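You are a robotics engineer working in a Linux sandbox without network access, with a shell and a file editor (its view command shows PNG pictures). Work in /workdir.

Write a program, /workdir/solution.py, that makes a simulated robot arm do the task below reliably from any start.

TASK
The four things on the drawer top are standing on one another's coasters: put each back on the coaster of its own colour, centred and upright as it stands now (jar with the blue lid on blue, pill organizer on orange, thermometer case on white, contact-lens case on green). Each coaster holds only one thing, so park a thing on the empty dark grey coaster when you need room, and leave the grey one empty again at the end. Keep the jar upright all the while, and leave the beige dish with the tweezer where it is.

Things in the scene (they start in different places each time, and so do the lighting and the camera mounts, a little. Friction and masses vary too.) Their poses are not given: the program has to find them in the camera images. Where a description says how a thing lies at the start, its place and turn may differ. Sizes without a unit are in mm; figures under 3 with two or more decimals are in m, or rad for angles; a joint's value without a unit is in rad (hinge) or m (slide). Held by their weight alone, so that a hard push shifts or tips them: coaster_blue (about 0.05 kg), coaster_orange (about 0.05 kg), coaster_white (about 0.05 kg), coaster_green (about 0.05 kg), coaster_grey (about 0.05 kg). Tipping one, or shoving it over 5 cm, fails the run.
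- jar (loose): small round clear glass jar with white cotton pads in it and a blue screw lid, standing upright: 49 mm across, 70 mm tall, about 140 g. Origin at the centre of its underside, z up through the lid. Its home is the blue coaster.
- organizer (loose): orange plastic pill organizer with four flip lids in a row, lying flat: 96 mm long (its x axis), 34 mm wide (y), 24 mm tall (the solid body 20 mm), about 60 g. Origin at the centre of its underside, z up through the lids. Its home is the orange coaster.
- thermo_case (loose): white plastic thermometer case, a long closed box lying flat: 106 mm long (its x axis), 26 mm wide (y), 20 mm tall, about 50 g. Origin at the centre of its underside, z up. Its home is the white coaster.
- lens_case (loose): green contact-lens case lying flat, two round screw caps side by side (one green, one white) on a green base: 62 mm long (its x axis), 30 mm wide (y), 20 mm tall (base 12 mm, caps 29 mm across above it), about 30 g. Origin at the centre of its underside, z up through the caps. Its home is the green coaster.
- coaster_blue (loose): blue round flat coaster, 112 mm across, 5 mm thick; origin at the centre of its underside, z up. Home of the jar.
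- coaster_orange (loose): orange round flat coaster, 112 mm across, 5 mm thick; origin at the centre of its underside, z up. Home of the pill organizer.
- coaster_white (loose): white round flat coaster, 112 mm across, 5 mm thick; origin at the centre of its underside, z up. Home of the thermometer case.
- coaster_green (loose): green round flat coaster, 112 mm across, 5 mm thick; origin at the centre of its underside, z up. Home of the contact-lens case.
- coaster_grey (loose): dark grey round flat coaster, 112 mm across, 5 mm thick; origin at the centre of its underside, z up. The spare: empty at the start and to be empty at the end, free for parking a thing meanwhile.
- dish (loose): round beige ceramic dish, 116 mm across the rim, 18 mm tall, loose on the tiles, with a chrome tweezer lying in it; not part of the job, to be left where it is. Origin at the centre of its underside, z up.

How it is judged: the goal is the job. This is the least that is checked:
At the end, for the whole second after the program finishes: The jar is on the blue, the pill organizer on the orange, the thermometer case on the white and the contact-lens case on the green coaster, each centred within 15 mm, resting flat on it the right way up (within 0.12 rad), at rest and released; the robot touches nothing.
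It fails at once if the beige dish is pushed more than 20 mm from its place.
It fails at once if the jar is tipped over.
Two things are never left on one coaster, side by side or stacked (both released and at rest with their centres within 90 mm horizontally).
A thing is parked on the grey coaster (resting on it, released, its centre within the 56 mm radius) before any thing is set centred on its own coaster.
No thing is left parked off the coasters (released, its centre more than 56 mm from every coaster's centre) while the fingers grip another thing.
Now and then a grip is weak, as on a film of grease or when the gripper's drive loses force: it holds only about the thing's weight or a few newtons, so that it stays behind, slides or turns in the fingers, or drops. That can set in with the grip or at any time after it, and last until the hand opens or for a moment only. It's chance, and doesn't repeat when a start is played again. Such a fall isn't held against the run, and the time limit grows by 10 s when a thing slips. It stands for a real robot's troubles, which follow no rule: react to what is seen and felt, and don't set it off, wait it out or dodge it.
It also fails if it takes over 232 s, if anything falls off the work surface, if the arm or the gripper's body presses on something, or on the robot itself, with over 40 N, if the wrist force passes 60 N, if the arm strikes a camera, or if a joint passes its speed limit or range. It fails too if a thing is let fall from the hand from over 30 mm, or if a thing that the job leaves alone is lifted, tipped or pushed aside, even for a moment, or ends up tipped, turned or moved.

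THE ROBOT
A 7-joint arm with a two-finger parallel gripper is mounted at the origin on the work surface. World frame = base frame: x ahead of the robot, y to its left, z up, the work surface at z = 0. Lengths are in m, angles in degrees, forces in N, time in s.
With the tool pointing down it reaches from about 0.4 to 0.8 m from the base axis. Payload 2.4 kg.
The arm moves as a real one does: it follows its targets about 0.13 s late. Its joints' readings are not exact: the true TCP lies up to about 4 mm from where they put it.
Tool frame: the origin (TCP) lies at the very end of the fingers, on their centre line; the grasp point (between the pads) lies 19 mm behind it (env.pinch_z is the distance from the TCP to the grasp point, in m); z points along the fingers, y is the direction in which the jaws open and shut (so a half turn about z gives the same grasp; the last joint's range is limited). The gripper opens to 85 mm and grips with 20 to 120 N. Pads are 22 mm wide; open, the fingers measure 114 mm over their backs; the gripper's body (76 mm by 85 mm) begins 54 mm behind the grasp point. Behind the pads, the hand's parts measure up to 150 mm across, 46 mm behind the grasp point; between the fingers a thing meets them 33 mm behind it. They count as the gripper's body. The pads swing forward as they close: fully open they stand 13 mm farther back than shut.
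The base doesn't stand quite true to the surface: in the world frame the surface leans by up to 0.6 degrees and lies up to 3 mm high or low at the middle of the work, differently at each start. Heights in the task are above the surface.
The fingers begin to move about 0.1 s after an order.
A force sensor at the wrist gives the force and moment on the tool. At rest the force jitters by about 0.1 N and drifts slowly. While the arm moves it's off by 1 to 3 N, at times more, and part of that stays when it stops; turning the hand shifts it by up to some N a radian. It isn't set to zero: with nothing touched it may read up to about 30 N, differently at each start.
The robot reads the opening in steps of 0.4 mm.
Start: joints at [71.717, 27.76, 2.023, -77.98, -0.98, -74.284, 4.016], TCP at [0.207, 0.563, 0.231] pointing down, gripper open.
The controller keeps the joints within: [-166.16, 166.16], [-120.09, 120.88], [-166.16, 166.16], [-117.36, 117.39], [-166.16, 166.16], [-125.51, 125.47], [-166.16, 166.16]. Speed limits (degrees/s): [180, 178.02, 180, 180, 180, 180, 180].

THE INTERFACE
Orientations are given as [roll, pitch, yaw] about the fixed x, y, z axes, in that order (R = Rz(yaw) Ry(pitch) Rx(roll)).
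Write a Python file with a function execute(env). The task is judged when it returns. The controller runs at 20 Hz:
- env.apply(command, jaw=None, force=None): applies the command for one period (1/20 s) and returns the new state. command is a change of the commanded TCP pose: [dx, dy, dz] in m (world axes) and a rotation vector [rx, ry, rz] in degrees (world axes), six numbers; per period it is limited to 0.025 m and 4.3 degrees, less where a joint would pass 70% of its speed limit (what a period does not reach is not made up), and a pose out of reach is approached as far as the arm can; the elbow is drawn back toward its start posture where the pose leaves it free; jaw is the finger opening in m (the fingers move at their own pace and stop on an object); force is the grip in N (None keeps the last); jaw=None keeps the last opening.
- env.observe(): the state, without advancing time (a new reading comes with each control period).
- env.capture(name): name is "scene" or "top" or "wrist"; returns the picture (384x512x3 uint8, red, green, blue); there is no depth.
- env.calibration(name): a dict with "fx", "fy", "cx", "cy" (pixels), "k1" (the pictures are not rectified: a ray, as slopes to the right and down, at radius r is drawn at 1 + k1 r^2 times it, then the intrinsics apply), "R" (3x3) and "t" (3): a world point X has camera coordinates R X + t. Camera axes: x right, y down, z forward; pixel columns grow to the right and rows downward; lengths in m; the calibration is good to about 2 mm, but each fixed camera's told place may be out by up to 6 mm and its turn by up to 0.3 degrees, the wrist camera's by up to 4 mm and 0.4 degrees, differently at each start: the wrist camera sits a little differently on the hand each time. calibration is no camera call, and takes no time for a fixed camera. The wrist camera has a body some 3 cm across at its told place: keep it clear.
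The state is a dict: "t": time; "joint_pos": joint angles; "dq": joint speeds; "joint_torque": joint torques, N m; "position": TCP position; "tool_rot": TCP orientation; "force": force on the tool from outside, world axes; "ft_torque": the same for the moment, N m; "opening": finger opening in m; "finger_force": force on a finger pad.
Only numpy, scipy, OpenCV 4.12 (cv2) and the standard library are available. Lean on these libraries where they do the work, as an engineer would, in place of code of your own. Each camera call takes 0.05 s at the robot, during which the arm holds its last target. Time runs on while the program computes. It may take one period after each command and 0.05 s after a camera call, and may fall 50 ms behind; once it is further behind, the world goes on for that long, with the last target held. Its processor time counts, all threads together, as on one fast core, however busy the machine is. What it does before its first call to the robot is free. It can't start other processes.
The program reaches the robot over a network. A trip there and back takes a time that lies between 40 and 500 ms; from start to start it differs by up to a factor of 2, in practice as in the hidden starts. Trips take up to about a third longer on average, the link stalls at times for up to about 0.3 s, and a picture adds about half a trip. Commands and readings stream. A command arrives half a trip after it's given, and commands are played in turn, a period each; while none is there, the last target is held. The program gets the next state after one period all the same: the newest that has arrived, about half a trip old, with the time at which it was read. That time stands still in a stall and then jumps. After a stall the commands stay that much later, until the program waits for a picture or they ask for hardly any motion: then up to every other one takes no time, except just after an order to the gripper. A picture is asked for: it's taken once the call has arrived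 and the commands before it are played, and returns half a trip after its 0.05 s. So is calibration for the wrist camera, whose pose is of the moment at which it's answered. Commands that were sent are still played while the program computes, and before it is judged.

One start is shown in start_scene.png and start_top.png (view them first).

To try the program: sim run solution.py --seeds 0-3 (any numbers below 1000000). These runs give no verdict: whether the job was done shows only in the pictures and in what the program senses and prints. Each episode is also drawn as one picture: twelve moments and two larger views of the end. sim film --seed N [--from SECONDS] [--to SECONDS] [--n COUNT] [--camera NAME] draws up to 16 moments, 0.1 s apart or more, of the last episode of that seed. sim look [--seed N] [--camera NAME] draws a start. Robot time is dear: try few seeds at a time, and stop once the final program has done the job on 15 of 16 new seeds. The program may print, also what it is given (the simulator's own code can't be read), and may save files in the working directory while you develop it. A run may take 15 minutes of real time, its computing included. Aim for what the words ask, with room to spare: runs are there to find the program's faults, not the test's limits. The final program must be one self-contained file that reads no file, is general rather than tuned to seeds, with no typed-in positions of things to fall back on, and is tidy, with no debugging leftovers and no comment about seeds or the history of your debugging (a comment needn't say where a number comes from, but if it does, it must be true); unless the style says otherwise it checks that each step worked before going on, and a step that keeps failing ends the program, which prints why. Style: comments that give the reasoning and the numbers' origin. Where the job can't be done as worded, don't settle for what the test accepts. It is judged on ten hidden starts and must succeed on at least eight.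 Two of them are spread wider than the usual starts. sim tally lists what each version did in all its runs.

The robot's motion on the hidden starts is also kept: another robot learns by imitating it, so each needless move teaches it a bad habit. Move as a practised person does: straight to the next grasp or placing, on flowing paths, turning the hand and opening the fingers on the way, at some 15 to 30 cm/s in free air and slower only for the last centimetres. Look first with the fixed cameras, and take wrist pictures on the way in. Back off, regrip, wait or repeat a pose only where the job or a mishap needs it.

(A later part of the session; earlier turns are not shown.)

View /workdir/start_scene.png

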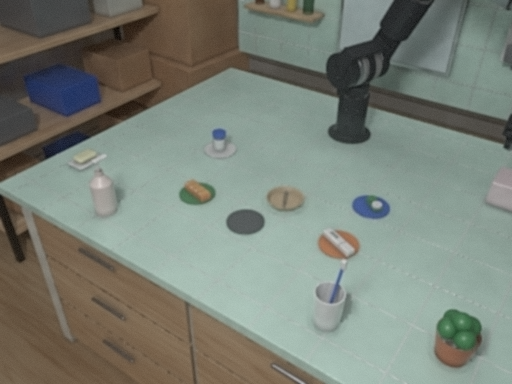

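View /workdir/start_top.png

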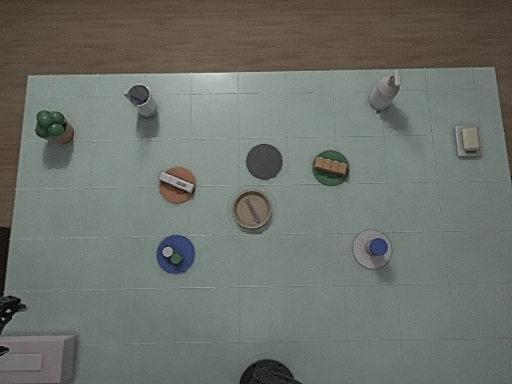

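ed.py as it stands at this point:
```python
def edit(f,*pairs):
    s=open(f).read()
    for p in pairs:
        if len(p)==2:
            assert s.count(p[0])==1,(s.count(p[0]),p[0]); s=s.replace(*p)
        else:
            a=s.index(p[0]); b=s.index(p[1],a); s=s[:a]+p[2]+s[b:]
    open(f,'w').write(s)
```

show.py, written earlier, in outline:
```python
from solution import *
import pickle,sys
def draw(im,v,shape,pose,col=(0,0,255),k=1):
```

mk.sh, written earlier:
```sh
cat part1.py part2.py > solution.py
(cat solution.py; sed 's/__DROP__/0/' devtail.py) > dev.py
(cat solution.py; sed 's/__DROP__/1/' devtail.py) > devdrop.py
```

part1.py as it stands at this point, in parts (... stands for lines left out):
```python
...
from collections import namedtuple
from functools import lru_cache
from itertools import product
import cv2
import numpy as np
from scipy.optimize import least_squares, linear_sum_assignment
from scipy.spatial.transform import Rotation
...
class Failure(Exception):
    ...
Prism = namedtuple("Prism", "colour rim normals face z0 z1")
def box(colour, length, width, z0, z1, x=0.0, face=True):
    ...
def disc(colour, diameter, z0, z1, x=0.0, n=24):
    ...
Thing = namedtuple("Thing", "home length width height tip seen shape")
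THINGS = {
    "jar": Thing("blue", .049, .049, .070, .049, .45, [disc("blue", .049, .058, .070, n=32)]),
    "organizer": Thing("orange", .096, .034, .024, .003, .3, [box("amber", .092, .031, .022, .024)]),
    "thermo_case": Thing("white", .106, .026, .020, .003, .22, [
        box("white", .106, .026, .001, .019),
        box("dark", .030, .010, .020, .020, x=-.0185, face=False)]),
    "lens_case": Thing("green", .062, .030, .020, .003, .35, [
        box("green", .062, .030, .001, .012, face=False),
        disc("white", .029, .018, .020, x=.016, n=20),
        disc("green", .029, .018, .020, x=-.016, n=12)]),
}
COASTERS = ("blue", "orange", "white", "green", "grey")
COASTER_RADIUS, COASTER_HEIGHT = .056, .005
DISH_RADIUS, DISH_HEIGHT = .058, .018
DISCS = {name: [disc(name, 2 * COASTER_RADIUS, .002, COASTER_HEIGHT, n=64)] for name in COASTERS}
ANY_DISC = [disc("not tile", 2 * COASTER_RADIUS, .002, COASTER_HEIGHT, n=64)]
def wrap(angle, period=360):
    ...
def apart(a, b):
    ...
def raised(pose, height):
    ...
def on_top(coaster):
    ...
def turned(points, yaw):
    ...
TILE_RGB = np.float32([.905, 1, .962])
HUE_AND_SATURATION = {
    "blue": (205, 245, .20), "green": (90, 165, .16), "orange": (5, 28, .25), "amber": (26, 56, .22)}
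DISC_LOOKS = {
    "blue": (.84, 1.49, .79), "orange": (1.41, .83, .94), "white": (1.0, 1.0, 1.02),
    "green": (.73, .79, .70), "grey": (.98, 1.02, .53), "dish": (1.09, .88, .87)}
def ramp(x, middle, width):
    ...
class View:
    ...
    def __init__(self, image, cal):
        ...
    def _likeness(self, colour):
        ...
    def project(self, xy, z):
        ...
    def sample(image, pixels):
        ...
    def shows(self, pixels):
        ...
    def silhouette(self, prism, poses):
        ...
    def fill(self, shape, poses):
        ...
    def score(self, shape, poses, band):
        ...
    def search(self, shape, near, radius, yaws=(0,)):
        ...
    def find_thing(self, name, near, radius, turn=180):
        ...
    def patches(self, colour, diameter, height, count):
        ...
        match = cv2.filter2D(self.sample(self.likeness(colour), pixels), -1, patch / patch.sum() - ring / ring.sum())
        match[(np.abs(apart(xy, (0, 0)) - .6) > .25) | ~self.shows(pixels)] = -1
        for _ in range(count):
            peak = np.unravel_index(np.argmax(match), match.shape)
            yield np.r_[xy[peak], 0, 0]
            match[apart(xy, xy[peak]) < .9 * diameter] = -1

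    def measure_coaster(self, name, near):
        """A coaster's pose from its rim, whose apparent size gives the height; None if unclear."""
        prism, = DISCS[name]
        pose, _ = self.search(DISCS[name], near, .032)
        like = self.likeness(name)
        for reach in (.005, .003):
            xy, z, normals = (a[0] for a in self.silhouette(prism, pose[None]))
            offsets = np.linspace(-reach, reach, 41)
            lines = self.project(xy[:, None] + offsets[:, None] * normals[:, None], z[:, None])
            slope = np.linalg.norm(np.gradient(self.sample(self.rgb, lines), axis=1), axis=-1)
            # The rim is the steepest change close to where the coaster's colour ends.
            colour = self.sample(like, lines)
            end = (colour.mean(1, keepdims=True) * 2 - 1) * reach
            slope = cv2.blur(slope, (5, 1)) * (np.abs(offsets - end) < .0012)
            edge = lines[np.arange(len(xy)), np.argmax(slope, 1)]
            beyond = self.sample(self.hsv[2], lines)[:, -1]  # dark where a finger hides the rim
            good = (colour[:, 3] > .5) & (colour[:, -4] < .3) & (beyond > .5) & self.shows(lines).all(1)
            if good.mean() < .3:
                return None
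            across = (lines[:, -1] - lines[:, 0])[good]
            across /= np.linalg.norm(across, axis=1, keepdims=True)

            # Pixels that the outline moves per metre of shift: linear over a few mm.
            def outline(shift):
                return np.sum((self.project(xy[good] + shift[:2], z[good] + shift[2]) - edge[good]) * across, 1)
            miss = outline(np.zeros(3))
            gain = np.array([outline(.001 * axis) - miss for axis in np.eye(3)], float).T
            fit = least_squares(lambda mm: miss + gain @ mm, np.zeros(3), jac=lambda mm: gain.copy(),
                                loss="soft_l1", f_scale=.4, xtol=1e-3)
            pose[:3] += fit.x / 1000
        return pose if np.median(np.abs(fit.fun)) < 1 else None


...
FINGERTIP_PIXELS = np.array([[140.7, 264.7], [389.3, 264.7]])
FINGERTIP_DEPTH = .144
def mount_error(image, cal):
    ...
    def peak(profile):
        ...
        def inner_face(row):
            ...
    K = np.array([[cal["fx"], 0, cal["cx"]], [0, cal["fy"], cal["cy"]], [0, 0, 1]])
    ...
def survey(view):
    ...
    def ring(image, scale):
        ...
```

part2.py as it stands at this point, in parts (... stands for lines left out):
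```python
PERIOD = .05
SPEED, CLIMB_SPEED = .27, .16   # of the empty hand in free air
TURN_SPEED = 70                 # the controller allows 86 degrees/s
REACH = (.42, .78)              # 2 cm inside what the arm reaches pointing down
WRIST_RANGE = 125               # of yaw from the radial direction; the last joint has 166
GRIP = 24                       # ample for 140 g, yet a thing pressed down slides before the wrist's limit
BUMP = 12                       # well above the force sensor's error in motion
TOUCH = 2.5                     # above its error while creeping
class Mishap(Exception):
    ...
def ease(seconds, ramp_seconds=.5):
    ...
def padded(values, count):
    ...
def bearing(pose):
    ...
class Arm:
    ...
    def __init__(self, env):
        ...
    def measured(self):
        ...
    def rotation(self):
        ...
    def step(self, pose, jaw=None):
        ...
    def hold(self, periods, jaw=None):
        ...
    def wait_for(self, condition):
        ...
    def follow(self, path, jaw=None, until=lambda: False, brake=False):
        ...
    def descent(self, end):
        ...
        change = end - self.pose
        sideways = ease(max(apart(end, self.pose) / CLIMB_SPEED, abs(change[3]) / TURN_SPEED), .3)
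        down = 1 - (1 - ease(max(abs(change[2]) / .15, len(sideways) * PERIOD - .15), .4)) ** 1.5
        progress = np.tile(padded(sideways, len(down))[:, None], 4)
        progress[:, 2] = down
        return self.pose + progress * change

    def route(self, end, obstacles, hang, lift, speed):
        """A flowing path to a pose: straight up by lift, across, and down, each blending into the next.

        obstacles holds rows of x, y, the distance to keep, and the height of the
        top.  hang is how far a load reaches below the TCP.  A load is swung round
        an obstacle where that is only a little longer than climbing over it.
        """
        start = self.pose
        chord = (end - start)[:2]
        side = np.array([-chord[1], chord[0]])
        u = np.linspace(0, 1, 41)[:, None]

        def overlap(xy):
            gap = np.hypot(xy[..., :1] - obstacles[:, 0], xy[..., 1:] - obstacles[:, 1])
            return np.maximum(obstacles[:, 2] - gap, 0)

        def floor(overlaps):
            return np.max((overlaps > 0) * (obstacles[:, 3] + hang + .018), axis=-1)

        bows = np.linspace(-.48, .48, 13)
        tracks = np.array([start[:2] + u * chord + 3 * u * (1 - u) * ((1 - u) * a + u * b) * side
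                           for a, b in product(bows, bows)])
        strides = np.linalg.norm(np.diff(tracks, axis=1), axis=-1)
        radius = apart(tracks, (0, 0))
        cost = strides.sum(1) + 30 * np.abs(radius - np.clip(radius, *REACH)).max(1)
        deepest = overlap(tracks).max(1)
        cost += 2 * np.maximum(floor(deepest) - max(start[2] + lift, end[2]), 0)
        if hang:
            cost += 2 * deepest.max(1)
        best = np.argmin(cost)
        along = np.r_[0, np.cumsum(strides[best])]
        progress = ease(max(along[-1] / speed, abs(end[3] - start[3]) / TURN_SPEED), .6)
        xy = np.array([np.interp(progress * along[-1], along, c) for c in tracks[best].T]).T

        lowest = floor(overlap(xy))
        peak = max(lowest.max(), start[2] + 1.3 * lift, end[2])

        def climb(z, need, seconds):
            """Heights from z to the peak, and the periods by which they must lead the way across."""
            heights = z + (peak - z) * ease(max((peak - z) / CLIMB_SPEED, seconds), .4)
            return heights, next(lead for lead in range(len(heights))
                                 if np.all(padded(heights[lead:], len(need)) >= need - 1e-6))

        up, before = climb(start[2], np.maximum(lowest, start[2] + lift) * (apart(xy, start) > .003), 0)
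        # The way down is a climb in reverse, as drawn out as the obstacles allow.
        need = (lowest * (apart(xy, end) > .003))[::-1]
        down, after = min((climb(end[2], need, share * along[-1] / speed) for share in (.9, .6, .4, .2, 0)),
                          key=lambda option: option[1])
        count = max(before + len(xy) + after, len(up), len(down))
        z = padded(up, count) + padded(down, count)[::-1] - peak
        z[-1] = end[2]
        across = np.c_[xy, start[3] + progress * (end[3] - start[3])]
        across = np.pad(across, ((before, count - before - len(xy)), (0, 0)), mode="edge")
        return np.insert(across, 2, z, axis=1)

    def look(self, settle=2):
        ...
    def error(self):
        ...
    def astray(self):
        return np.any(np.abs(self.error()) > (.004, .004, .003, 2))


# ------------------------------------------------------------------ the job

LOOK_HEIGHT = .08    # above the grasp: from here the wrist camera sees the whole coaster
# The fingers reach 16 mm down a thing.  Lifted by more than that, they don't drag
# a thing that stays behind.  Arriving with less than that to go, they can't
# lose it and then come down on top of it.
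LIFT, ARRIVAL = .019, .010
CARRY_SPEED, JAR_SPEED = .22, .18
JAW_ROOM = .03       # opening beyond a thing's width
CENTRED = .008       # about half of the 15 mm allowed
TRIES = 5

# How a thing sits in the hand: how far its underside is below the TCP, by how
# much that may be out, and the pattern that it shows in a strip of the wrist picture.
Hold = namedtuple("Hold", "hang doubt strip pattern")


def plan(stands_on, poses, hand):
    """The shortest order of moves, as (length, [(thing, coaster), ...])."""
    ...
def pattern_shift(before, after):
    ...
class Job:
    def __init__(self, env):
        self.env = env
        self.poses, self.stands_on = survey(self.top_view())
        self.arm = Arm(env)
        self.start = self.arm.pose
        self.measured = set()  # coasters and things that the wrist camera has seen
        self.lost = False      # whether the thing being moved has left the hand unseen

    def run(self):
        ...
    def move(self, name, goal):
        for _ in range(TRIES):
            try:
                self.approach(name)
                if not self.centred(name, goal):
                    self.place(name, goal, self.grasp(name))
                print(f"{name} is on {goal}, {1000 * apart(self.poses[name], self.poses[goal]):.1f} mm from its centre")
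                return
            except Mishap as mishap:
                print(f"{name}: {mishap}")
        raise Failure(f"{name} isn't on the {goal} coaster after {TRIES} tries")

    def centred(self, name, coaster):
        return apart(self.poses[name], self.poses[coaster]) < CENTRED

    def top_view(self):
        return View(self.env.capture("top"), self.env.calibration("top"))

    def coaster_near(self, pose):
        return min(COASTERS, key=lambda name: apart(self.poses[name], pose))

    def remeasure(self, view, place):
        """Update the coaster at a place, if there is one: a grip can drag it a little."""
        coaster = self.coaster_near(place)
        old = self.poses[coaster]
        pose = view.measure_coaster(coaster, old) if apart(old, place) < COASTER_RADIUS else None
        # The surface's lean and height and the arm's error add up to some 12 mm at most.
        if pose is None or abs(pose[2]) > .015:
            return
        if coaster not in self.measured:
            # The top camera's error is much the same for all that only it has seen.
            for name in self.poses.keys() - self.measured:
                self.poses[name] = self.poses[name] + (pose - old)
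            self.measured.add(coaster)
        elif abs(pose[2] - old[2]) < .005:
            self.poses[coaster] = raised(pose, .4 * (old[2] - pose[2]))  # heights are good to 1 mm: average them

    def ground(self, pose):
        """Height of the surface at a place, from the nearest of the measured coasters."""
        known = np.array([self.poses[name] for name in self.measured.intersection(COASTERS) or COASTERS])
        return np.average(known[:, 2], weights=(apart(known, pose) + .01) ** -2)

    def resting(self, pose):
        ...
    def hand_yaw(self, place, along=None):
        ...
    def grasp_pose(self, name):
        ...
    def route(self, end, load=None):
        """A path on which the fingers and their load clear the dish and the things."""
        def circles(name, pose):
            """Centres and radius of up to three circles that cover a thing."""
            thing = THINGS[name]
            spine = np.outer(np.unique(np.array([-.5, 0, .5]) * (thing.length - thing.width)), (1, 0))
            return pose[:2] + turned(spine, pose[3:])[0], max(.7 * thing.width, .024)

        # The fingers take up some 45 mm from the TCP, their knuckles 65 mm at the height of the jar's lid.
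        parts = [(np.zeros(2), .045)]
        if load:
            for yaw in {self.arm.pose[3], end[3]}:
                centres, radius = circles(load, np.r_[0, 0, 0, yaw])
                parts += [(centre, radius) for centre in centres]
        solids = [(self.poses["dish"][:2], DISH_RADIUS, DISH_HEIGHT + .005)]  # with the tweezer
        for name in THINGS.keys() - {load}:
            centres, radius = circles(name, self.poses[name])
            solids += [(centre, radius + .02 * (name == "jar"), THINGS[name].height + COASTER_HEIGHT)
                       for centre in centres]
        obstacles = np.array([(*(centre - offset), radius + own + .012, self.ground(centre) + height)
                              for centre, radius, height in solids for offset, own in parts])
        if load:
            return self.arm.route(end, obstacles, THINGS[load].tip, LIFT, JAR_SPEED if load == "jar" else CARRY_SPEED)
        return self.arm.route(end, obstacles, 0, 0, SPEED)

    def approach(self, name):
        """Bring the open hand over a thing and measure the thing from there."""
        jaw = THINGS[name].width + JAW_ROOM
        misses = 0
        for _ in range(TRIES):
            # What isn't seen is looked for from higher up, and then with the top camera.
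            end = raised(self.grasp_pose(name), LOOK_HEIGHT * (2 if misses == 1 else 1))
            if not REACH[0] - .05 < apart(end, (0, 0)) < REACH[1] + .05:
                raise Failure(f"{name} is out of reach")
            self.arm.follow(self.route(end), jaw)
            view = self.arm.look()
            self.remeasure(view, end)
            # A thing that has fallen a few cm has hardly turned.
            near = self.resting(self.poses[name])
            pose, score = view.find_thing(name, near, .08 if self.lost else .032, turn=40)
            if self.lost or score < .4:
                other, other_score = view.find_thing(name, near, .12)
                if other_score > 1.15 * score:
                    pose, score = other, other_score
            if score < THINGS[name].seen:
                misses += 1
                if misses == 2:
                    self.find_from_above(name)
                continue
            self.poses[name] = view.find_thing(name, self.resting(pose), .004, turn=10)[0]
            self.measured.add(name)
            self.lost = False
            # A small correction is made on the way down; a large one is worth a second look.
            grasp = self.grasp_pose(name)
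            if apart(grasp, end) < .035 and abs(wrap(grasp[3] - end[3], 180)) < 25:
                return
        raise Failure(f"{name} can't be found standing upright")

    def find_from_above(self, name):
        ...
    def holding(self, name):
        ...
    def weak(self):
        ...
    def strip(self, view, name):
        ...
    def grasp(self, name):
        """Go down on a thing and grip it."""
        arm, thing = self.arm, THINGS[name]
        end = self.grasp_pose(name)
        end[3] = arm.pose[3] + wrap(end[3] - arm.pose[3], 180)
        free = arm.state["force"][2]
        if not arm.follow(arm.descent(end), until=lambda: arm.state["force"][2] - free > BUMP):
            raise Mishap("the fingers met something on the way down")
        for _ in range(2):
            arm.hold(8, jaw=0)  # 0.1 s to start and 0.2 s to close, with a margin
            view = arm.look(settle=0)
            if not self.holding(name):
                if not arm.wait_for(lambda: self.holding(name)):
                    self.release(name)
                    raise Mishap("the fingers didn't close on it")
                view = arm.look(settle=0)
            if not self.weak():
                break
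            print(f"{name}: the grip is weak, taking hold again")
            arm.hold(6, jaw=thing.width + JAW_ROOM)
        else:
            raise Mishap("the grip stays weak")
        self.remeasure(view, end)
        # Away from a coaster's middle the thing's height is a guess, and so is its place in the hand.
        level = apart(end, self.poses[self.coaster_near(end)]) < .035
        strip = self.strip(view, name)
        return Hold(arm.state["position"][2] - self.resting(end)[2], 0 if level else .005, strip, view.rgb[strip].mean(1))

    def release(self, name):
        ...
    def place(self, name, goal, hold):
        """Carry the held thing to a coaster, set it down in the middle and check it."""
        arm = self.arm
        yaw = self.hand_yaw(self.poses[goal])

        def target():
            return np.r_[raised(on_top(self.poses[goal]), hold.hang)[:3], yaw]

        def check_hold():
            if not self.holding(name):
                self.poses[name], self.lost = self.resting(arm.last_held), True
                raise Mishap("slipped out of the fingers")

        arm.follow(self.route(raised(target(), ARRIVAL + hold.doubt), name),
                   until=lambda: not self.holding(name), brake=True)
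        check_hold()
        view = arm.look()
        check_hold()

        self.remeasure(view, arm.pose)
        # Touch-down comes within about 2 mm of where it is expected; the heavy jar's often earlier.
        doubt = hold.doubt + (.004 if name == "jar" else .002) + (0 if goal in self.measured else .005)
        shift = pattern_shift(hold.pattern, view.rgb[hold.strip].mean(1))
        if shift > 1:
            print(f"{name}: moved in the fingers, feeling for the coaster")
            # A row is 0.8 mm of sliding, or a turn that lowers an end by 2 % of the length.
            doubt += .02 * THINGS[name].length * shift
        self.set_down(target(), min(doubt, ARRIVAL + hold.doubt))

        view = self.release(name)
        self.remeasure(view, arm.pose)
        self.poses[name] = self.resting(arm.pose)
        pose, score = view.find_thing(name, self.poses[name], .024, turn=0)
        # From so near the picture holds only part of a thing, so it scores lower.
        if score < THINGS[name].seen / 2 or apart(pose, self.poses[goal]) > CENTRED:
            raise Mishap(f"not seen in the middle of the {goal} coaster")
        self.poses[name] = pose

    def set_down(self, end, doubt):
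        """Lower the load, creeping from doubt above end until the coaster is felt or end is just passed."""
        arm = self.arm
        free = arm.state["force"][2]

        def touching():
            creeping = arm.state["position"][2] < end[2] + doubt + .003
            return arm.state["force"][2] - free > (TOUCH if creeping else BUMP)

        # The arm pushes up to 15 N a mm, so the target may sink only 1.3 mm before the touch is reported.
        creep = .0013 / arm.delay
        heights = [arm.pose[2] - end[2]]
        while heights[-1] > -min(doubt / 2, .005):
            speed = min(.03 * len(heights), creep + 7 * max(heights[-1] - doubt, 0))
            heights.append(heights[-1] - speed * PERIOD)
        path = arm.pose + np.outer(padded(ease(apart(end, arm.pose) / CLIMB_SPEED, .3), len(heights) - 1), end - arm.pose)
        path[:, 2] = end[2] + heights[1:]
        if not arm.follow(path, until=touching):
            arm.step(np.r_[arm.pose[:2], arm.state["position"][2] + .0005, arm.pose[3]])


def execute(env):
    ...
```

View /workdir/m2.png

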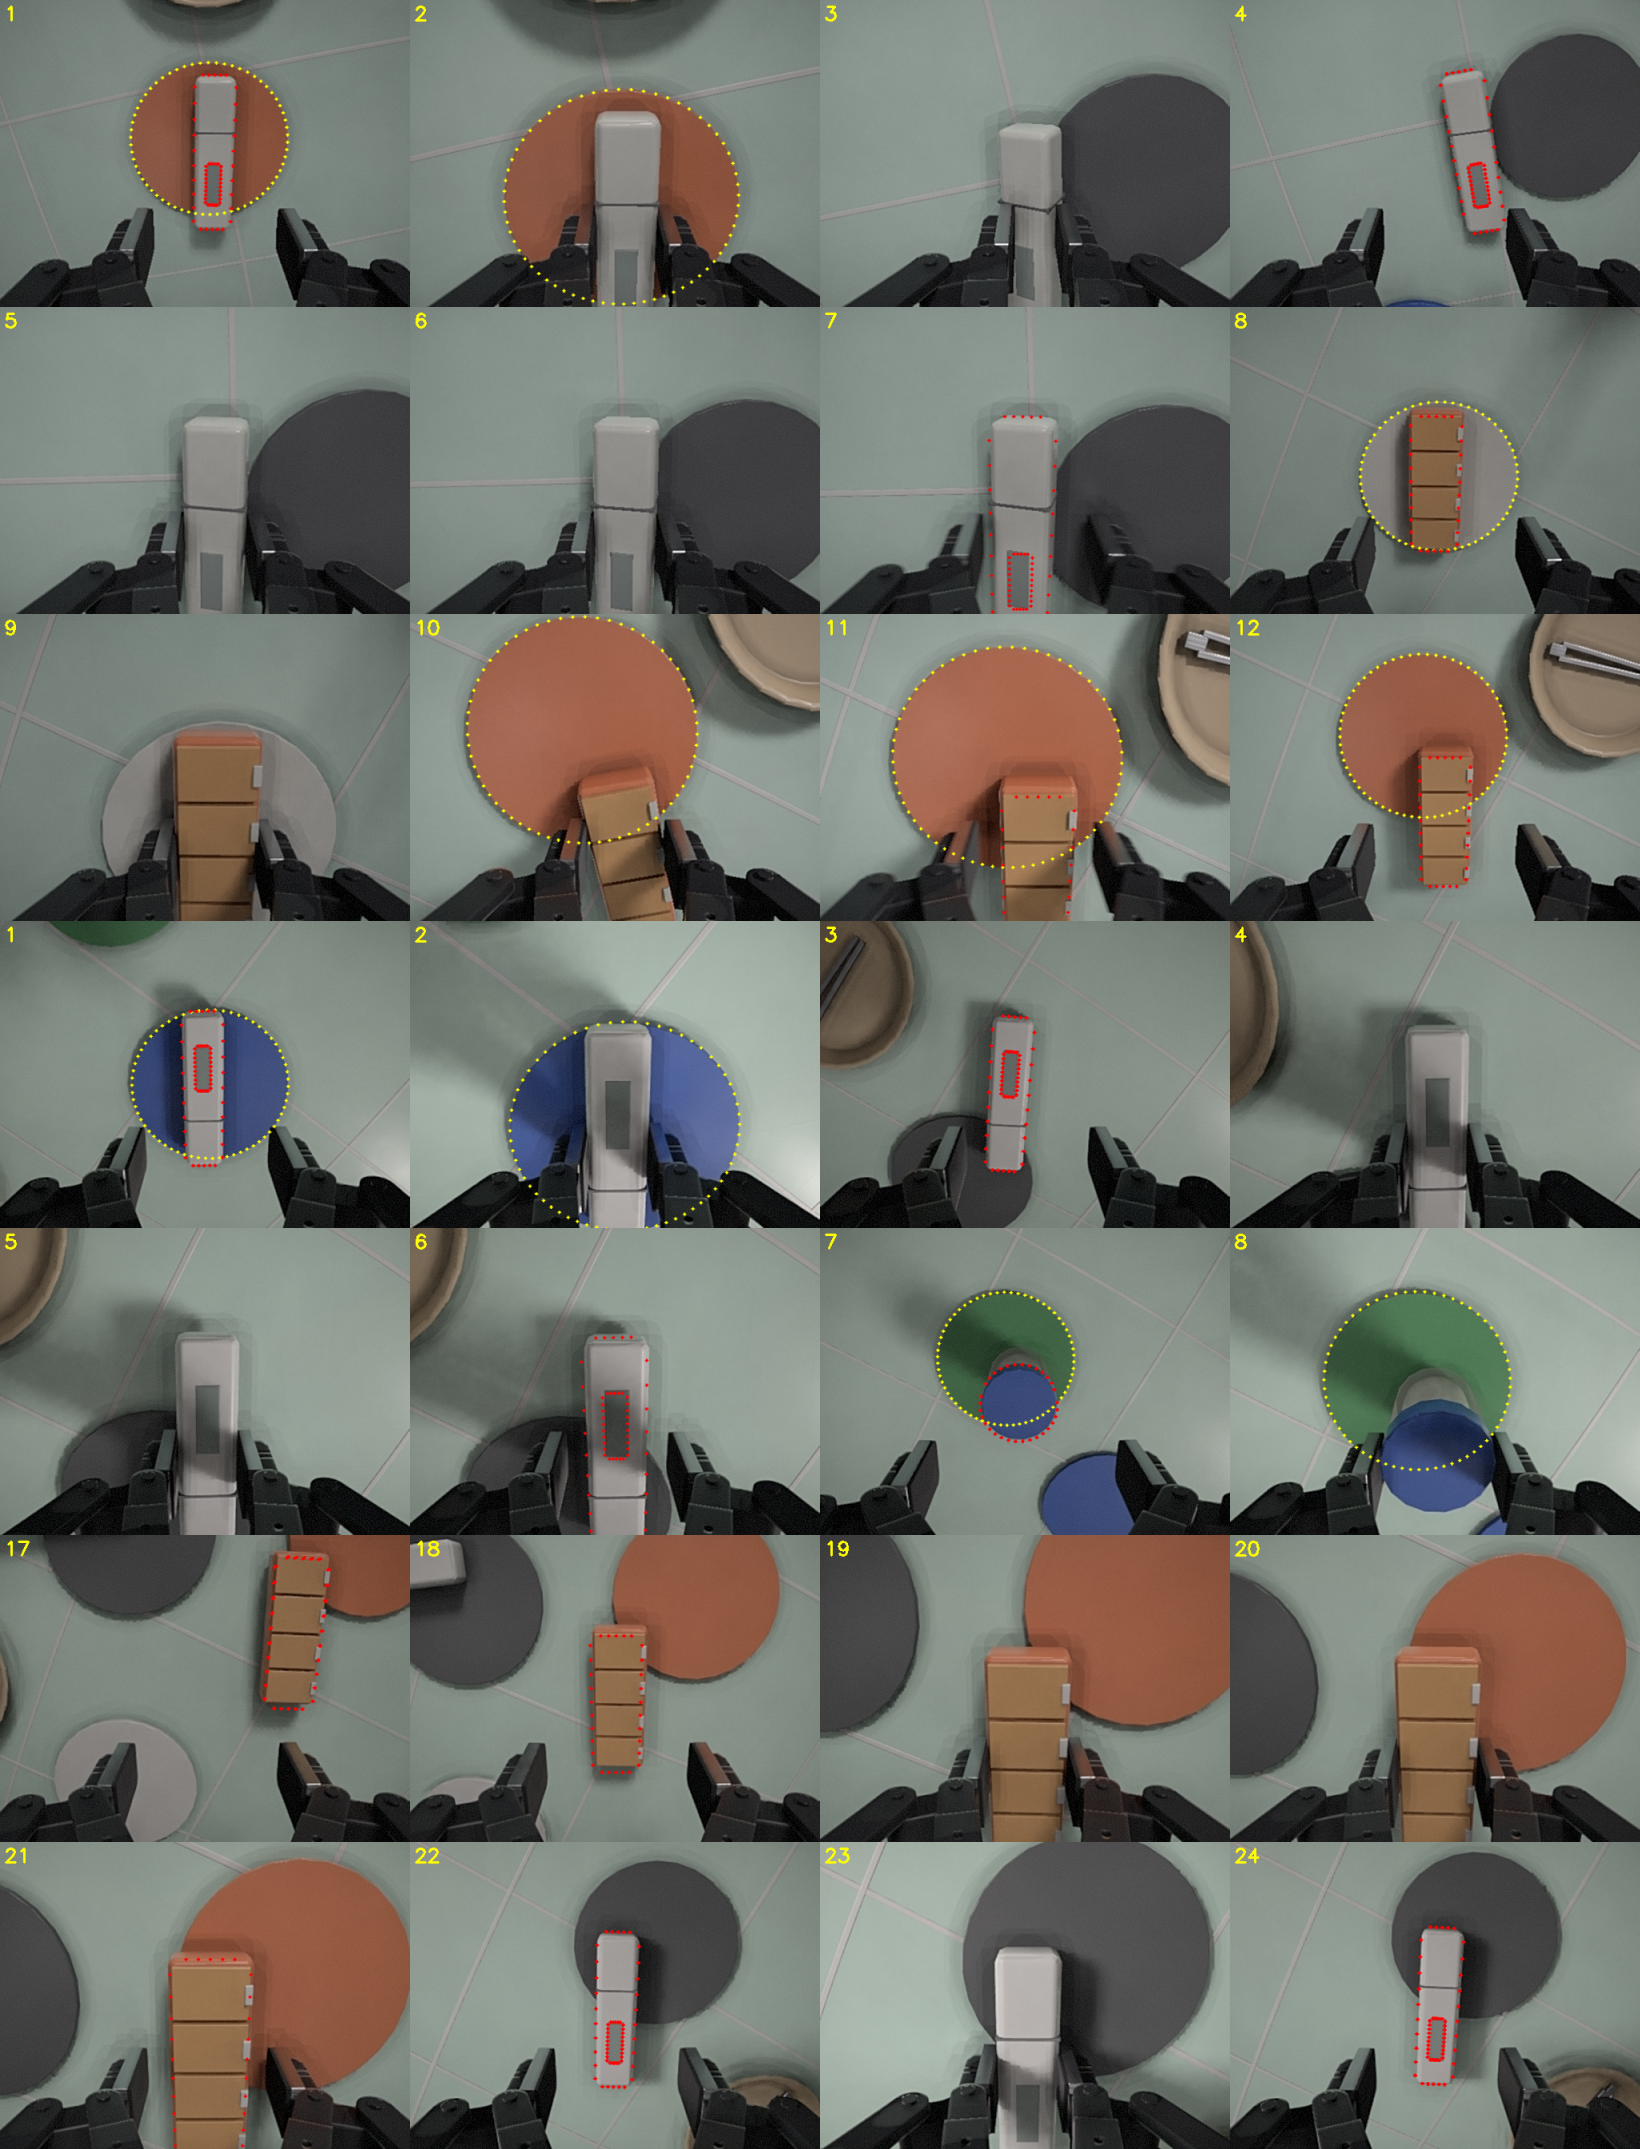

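```bash
cd /workdir; python3 - <<'E'
from ed import edit
edit('part1.py',('def measure_coaster(self, name, near):','def measure_coaster(self, name, near, radius):'),('near, .032)\n        like','near, radius)\n        like'))
edit('part2.py',
('    def route(self, end, obstacles','        start = self.pose','''    def route(self, end, obstacles, speed=SPEED, hang=0, level=(-1, -1)):
        """A flowing path to a pose: up, across and down, each blending into the next.

        obstacles holds rows of x, y, the distance to keep, and the height of the
        top.  hang is how far a load reaches below the TCP, and level the TCP's
        least height on leaving and on arriving.  A load is swung round an
        obstacle where that is only a little longer than climbing over it.
        """
'''),
('max(start[2] + lift, end[2])','max(start[2], end[2], *level)'),
('        lowest = floor(overlap(xy))','        def climb','''        clear = floor(overlap(xy))
        lowest = np.maximum(clear, np.interp(progress, (0, 1), level))
        peak = max(lowest.max() + .003, start[2], end[2])

'''),
('np.maximum(lowest, start[2] + lift) * (apart(xy, start) > .003)','np.where(apart(xy, start) > .003, lowest, -1)'),
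('need = (lowest * (apart(xy, end) > .003))[::-1]','need = np.select([apart(xy, end) > .015, apart(xy, end) > .003], [lowest, clear], -1)[::-1]'),
('np.max((overlaps > 0) * (obstacles[:, 3] + hang + .018), axis=-1)','np.max(np.where(overlaps > 0, obstacles[:, 3] + hang + .016, -1), axis=-1)'),
('# The fingers reach 16 mm','CARRY_SPEED',''),
('        if load:\n            return self.arm.route','    def approach','''        if not load:
            return self.arm.route(end, obstacles)
        # A load travels low, so that it would land upright, but with the fingertips
        # above where its top would then be, so that they wouldn't push it along.
        thing = THINGS[load]
        level = self.arm.pose[2] + thing.height - thing.tip + .001, end[2] + TUCK + .001
        return self.arm.route(end, obstacles, JAR_SPEED if load == "jar" else CARRY_SPEED, thing.tip, level)

'''),
('CARRY_SPEED, JAR_SPEED = .22, .18\n',''),
('TRIES = 5\n','''TRIES = 5
CARRY_SPEED, JAR_SPEED = .22, .18
# A carry ends with the fingertips this far below where the load's top will be: a
# load lost after that stays between the pads, and they can't come down on it.
TUCK = .003
'''),
('''        arm = self.arm
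        yaw = self.hand_yaw(self.poses[goal])
''','''        arm, thing = self.arm, THINGS[name]
        yaw = self.hand_yaw(self.poses[goal])
        arrival = thing.height - thing.tip - TUCK
'''),
('raised(target(), ARRIVAL + hold.doubt), name),\n                   until','raised(target(), arrival), name), until'),
('min(doubt, ARRIVAL + hold.doubt)','min(doubt, arrival)'),
('.02 * THINGS[name].length * shift','.02 * thing.length * shift'),
('''                raise Mishap("slipped out''','''                if arm.state["finger_force"] > 1:  # caught by a corner: let go before rising
                    arm.hold(3, jaw=thing.width + JAW_ROOM)
                raise Mishap("slipped out'''),
('    def remeasure','    def ground','''    def remeasure(self, view, coaster):
        """Update a coaster, for a grip can drag it and a fall shove it.  False if it isn't seen."""
        old = self.poses[coaster]
        for radius in (.032, .072):
            pose = view.measure_coaster(coaster, old, radius)
            # The surface's lean and height and the arm's error add up to some 12 mm at most.
            if pose is not None and abs(pose[2]) < .015:
                break
        else:
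            return False
        if not self.measured:  # the top camera's error is much the same all over
            self.poses = {name: other + (pose - old) for name, other in self.poses.items()}
        if coaster in self.measured:  # heights are good to about 1 mm: average them
            pose[2] = old[2] + .6 * np.clip(pose[2] - old[2], -.003, .003)
        self.poses[coaster] = pose
        self.measured.add(coaster)
        return True

'''),
('self.measured.intersection(COASTERS) or','self.measured or'),
('# coasters and things that the wrist','# coasters that the wrist'),
('            self.measured.add(name)\n',''),
('''            self.remeasure(view, end)
            # A thing that''','''            coaster = self.coaster_near(end)
            coaster_seen = self.remeasure(view, coaster)
            # A thing that'''),
('''< 25:
                return
''','''< 25:
                return coaster if coaster_seen and apart(grasp, self.poses[coaster]) < CENTRED else None
'''),
('"""Bring the open hand over a thing and measure the thing from there."""','"""Bring the open hand over a thing and measure it; returns the coaster it is centred on, if any."""'),
('''                self.approach(name)
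                if not self.centred(name, goal):''','''                if self.approach(name) != goal:'''),
('    def centred','    def top_view',''),
('''        self.remeasure(view, end)
        # Away''','''        coaster = self.coaster_near(end)
        self.remeasure(view, coaster)
        # Away'''),
('apart(end, self.poses[self.coaster_near(end)]) < .035','apart(end, self.poses[coaster]) < .035'),
('''        self.remeasure(view, arm.pose)
        # Touch''','''        coaster_seen = self.remeasure(view, goal)
        # Touch'''),
('''        self.remeasure(view, arm.pose)
        self.poses[name] =''','''        coaster_seen |= self.remeasure(view, goal)
        self.poses[name] ='''),
('if score < THINGS[name].seen / 2 or','if not coaster_seen or score < thing.seen / 2 or'),
)
E
sh mk.sh; python3 - <<'E'
from show import *
log,pics,fits=pickle.load(open('data/r_125673.pkl','rb')); v=View(*pics[27][:2]); print([x[190:250:12,265].round(2) for x in v.hsv])
E
sim run devdrop.py --seeds 10-12 | tee out.txt;  python3 show.py $(awk '/tag/{print $2}' out.txt) | grep -v "ff=2. | [a-z]* d=[^|]*$"
```

```text
[array([225.46, 225.97, 225.9 , 226.13, 226.21], dtype=float32), array([0.58, 0.57, 0.55, 0.55, 0.55], dtype=float32), array([0.89, 0.9 , 0.92, 0.91, 0.91], dtype=float32)]
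seed 10: ran (85.73 s, 1.02 s of it while the program computed)
  peaks (forces smoothed over 0.04 s; joint_speed as a share of its limit): {'wrist_N': 17.12, 'joint_speed': 0.4}
  printed:
    tag 994728
    thermo_case: slipped out of the fingers
    thermo_case is on grey, 1.2 mm from its centre
    jar: slipped out of the fingers
    jar is on blue, 1.0 mm from its centre
    lens_case: slipped out of the fingers
    lens_case is on green, 0.9 mm from its centre
    organizer: slipped out of the fingers
    organizer is on orange, 1.1 mm from its centre
    thermo_case: slipped out of the fingers
    thermo_case is on white, 1.0 mm from its centre
seed 11: ran (70.59 s, 1.11 s of it while the program computed)
  peaks (forces smoothed over 0.04 s; joint_speed as a share of its limit): {'wrist_N': 13.54, 'joint_speed': 0.41}
  printed:
    tag 980235
    thermo_case: slipped out of the fingers
    thermo_case is on grey, 2.3 mm from its centre
    organizer: slipped out of the fingers
    organizer is on orange, 1.8 mm from its centre
    thermo_case: slipped out of the fingers
    thermo_case is on white, 1.7 mm from its centre
    lens_case: slipped out of the fingers
    lens_case is on grey, 0.8 mm from its centre
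    jar: slipped out of the fingers
    Stopped: jar can't be found standing upright
seed 12: ran (78.49 s, 1.02 s of it while the program computed)
  peaks (forces smoothed over 0.04 s; joint_speed as a share of its limit): {'wrist_N': 20.88, 'joint_speed': 0.32}
  printed:
    tag 130163
    thermo_case: slipped out of the fingers
    thermo_case is on grey, 1.3 mm from its centre
    jar: slipped out of the fingers
    jar is on blue, 7.7 mm from its centre
    lens_case: slipped out of the fingers
    lens_case is on green, 1.8 mm from its centre
    organizer: slipped out of the fingers
    organizer is on orange, 2.4 mm from its centre
    thermo_case: slipped out of the fingers
    thermo_case is on white, 2.6 mm from its centre
seed 10 drawn, picture: /workdir/pics/film_20_10.png
seed 11 drawn, picture: /workdir/pics/film_20_11.png
seed 12 drawn, picture: /workdir/pics/film_20_12.png
3 run
== 994728
1 t=4.5 op=0.0560 ff=0 | blue d=[ 2.6 -0.6 -1.6] | thermo_case d=[-2.5 -2.5  0.   0.8] sc=0.87 
3 t=10.0 op=0.0560 ff=0 | grey d=[ 5.7 -1.9 -0.2] | thermo_case d=[ 14.  -26.    0.  177.8] sc=0.78 | thermo_case d=[ 14.  -26.    0.  177.8] sc=0.78 
4 t=12.1 op=0.0255 ff=25 | grey NONE| grey NONE
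5 t=13.5 op=0.0255 ff=24 | grey d=[ 0.6  0.6 -0.8] | shift 0 | set n=27 dz=1.2 fmax=3.4
6 t=15.6 op=0.0560 ff=0 | grey d=[-0.1  0.1  0.2] | thermo_case d=[  0.5  -1.    0.  180.8] sc=0.52 
7 t=18.3 op=0.0790 ff=0 | green d=[-2.5 -4.6  2.3] | jar d=[-2.5 -4.5  0.   0. ] sc=0.84 
9 t=23.3 op=0.0790 ff=0 | blue d=[-3.9  4.8  0.1] | jar d=[-29.5  20.5   0.    0. ] sc=0.46 | jar d=[-29.5  20.5   0.    0. ] sc=0.46 
10 t=24.5 op=0.0790 ff=0 | blue d=[ 1.3 -0.5 -0.1] | jar d=[-3.5 -7.   0.   0. ] sc=0.38 | jar d=[-3.5 -7.   0.   0. ] sc=0.38 
11 t=25.9 op=0.0790 ff=0 | blue d=[-1.  -0.4  0.5] | jar d=[-6.  -8.5  0.   0. ] sc=0.36 | jar d=[-6.  -8.5  0.   0. ] sc=0.36 
12 t=28.9 op=0.0790 ff=0 | jar d=[1.  1.5 0.  0. ] sc=0.58 | jar d=[ 4. -2.  0.  0.] sc=0.46 | jar d=[-43.   25.5   0.    0. ] sc=0.58 | jar d=[-36.  18.   0.   0.] sc=0.46 | jar d=[-39.  -18.5   0.    0. ] sc=0.58 | jar d=[-40. -40.   0.   0.] sc=0.00 
13 t=32.1 op=0.0790 ff=0 | blue d=[ 0.7  2.5 -0. ] | jar d=[-1.5 -4.   0.   0. ] sc=0.70 
15 t=35.2 op=0.0477 ff=25 | blue d=[-0.1  0.5 -0.3] | shift 0 | set n=46 dz=0.2 fmax=7.9
16 t=38.2 op=0.0790 ff=0 | blue d=[-0.  -0.4 -0.1] | jar d=[0.5 0.5 0.  0. ] sc=0.83 
17 t=41.3 op=0.0600 ff=0 | orange d=[ 1.4 -2.  -1.9] | lens_case d=[-1.  -2.   0.  -1.5] sc=0.68 
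19 t=45.9 op=0.0000 ff=0 
20 t=47.4 op=0.0600 ff=0 | grey d=[ 0.   0.8 -0.2] | lens_case d=[ -2.   25.5   0.  185.5] sc=0.68 | lens_case d=[ -2.   25.5   0.  185.5] sc=0.68 
21 t=49.4 op=0.0291 ff=25 | grey NONE| grey NONE
22 t=52.2 op=0.0291 ff=24 | green d=[-0.2  1.   0.1] | shift 0 | set n=66 dz=-0.3 fmax=13.8
23 t=56.2 op=0.0600 ff=0 | green d=[-0.3 -0.5  0.4] | lens_case d=[ -1.   -1.    0.  181.5] sc=0.31 
24 t=59.2 op=0.0639 ff=0 | white d=[-3.5 -0.7 -0.1] | organizer d=[-4.  -1.5  0.   0.8] sc=0.58 
26 t=63.2 op=0.0000 ff=0 
27 t=64.5 op=0.0639 ff=0 | orange d=[-0.6  1.7 -0.3] | organizer d=[13.   2.5  0.   2.2] sc=0.58 | organizer d=[13.   2.5  0.   2.2] sc=0.58 
29 t=67.8 op=0.0334 ff=25 | orange d=[0.4 0.1 0.1] | shift 0 | set n=28 dz=1.2 fmax=0.4
30 t=69.9 op=0.0639 ff=0 | orange d=[-0.4  0.1 -0. ] | organizer d=[-1.5  0.   0.   0. ] sc=0.48 
31 t=72.5 op=0.0560 ff=0 | grey d=[-0.3  1.2  0.1] | thermo_case d=[ 0.   3.   0.  -0.8] sc=0.90 
33 t=76.9 op=0.0560 ff=0 | grey d=[ 0.7  0.5 -0.1] | thermo_case d=[-9.  -5.5  0.  -7.7] sc=0.86 | thermo_case d=[-9.  -5.5  0.  -7.7] sc=0.86 
35 t=81.2 op=0.0255 ff=24 | white d=[1.  1.3 0.2] | shift 0 | set n=27 dz=1.4 fmax=0.6
36 t=83.2 op=0.0560 ff=0 | white d=[0.1 0.1 0.1] | thermo_case d=[-0.5  1.   0.   0. ] sc=0.39 
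== 980235
1 t=3.6 op=0.0560 ff=0 | orange d=[ 6.6 -5.5 -7.2] | thermo_case d=[ 1.   4.   0.  -0.8] sc=0.90 
3 t=8.1 op=0.0560 ff=0 | orange d=[ 0.2  0.2 -0.2] | thermo_case d=[ 10.5 -37.    0.   -3.8] sc=0.45 | thermo_case d=[ 10.5 -37.    0.   -3.8] sc=0.45 
4 t=9.5 op=0.0560 ff=0 | orange d=[ 0.1  0.2 -0.4] | thermo_case d=[2.  0.5 0.  2.2] sc=0.64 
5 t=11.1 op=0.0255 ff=25 | orange NONE| orange NONE
6 t=13.4 op=0.0255 ff=24 | grey d=[-0.6  3.1  1.5] | shift 0 | set n=31 dz=4.1 fmax=6.5
7 t=15.7 op=0.0560 ff=0 | grey d=[-0.1 -0.3  0.6] | thermo_case d=[-2.  1.  0.  0.] sc=0.62 
8 t=17.9 op=0.0639 ff=0 | white d=[-5.8  1.3  0.4] | organizer d=[-5.5  2.5  0.  -1.5] sc=0.65 
9 t=19.7 op=0.0334 ff=25 | white NONE| white NONE
10 t=22.7 op=0.0639 ff=0 | white d=[ 1.9 -1.7  1.6] | organizer d=[-12.   30.    0.   -1.5] sc=0.62 | organizer d=[-12.   30.    0.   -1.5] sc=0.62 
11 t=24.5 op=0.0334 ff=25 | white NONE| white NONE
12 t=27.8 op=0.0334 ff=25 | orange d=[ 0.2 -0.3 -0.1] | shift 0 | set n=45 dz=1.7 fmax=14.5
13 t=30.7 op=0.0639 ff=0 | orange d=[0.  0.  0.9] | organizer d=[-1.5  1.   0.   0. ] sc=0.47 
14 t=33.1 op=0.0560 ff=0 | grey d=[-0.1 -0.1 -0.4] | thermo_case d=[1. 0. 0. 0.] sc=0.92 
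16 t=37.0 op=0.0560 ff=0 | grey d=[-0.1 -0.3 -0. ] | thermo_case d=[-1. -1.  0.  0.] sc=0.92 | thermo_case d=[-1. -1.  0.  0.] sc=0.92 
18 t=41.3 op=0.0255 ff=25 | white d=[-1.   2.9 -0.5] | shift 0 | set n=22 dz=1.3 fmax=6.2
19 t=43.0 op=0.0560 ff=0 | white d=[0.4 0.3 0.2] | thermo_case d=[0. 2. 0. 0.] sc=0.44 
20 t=45.6 op=0.0600 ff=0 | blue d=[4.1 5.1 0.7] | lens_case d=[0.  6.  0.  0.8] sc=0.69 
22 t=50.5 op=0.0600 ff=0 | grey d=[-9.7 -1.5 -0.8] | lens_case d=[ 33.  -12.5   0.   -0.8] sc=0.73 | lens_case d=[ 33.  -12.5   0.   -0.8] sc=0.73 
23 t=51.7 op=0.0600 ff=0 | grey d=[0.2 0.3 0.3] | lens_case d=[0.5 0.5 0.  0. ] sc=0.73 
25 t=54.7 op=0.0291 ff=24 | grey d=[ 0.2  0.3 -0.4] | shift 0 | set n=22 dz=1.3 fmax=3.2
26 t=56.3 op=0.0600 ff=0 | grey d=[-0.1 -0.1  0.2] | lens_case d=[0.5 0.5 0.  0. ] sc=0.72 
27 t=59.0 op=0.0790 ff=0 | green d=[-3.9  2.5  4. ] | jar d=[-3.  4.  0.  0.] sc=0.89 
29 t=63.5 op=0.0790 ff=0 | green d=[-1.8 -2.   1.6] | jar d=[26.  62.5  0.   0. ] sc=0.14 | jar d=[26.  62.5  0.   0. ] sc=0.14 
30 t=64.9 op=0.0790 ff=0 | green d=[-1.   0.5  1.8] | jar d=[27.  69.5  0.   0. ] sc=0.15 | jar d=[27.  69.5  0.   0. ] sc=0.15 
31 t=69.1 op=0.0790 ff=0 | jar d=[ 4.5 11.   0.   0. ] sc=0.18 | jar d=[ -2.5 -22.    0.    0. ] sc=0.42 | jar d=[ 40.5 -27.5   0.    0. ] sc=0.41 | jar d=[ 34.5 -21.5   0.    0. ] sc=0.42 | jar d=[21.5 18.   0.   0. ] sc=0.42 | jar d=[-40. -40.   0.   0.] sc=0.00 
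== 130163
1 t=4.4 op=0.0560 ff=0 | blue d=[ 4.2 -5.5 -2.8] | thermo_case d=[-5.  -0.5  0.  -1.5] sc=0.92 
3 t=9.2 op=0.0560 ff=0 | blue d=[ 0.8  0.  -0.5] | thermo_case d=[-23.  -10.5   0.  176.7] sc=0.69 | thermo_case d=[-23.  -10.5   0.  176.7] sc=0.69 
4 t=11.2 op=0.0255 ff=26 | grey NONE| grey NONE
5 t=12.8 op=0.0255 ff=24 | grey d=[-4.7 -2.1  0.7] | shift 0 | set n=39 dz=4.2 fmax=18.1
6 t=15.5 op=0.0560 ff=0 | grey d=[-0.2  0.1  0.1] | thermo_case d=[  0.5  -1.    0.  180. ] sc=0.57 
7 t=17.8 op=0.0790 ff=0 | green d=[-6.2 -0.9  4.5] | jar d=[-4.  -1.5  0.   0. ] sc=0.78 
9 t=23.8 op=0.0790 ff=0 | blue d=[-1.5  5.7 -0.8] | jar d=[-5.  13.5  0.   0. ] sc=0.90 | jar d=[-5.  13.5  0.   0. ] sc=0.90 
11 t=27.1 op=0.0477 ff=25 | blue d=[-0.1 -0.2  0.5] | shift 1 | set n=32 dz=7.2 fmax=8.1
12 t=29.6 op=0.0790 ff=0 | blue d=[0.1 1.9 0.7] | jar d=[-1.5  9.5  0.   0. ] sc=0.66 
13 t=33.2 op=0.0600 ff=0 | orange d=[0.2 2.9 0.8] | lens_case d=[-5.  3.  0. -3.] sc=0.77 
15 t=37.9 op=0.0600 ff=0 | orange d=[ 0.8  0.9 -1.2] | lens_case d=[-14.  -19.    0.   -5.2] sc=0.75 | lens_case d=[-14.  -19.    0.   -5.2] sc=0.75 
17 t=41.6 op=0.0294 ff=24 | green d=[ 1.2  2.1 -0.9] | shift 0 | set n=78 dz=-1.3 fmax=8.8
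18 t=46.2 op=0.0600 ff=0 | green d=[-0.8 -0.5 -0.1] | lens_case d=[ 1.  -0.5  0.   0. ] sc=0.55 
19 t=48.3 op=0.0639 ff=0 | white d=[-6.8  1.1  0.3] | organizer d=[-7.   0.   0.  -0.8] sc=0.63 
20 t=50.1 op=0.0337 ff=16 | white d=[0.3 0.2 0.1] 
21 t=52.3 op=0.0000 ff=0 
22 t=54.0 op=0.0639 ff=0 | white d=[-1.1 -0.4 -0.4] | organizer d=[22.  20.   0.  -0.8] sc=0.55 | organizer d=[22.  20.   0.  -0.8] sc=0.55 
23 t=55.9 op=0.0334 ff=26 | white NONE| white NONE
24 t=57.9 op=0.0337 ff=8 | orange d=[-0.1  0.5  0.3] | shift 0 | set n=82 dz=-2.3 fmax=1.5
25 t=62.6 op=0.0639 ff=0 | orange d=[-0.3 -0.5  0.2] | organizer d=[ 2. -1.  0.  0.] sc=0.41 
26 t=64.9 op=0.0560 ff=0 | grey d=[-0.1  1.9 -0.9] | thermo_case d=[-1.   2.   0.  -0.8] sc=0.88 
28 t=69.3 op=0.0560 ff=0 | grey d=[-0.1  0.  -0.3] | thermo_case d=[-1.  -4.5  0.   0.8] sc=0.91 | thermo_case d=[-1.  -4.5  0.   0.8] sc=0.91 
30 t=73.5 op=0.0255 ff=24 | white d=[2.7 0.6 0.6] | shift 0 | set n=30 dz=0.8 fmax=19.7
31 t=75.8 op=0.0560 ff=0 | white d=[-0.3 -0.4  0.7] | thermo_case d=[1.5 1.5 0.  0. ] sc=0.47
```

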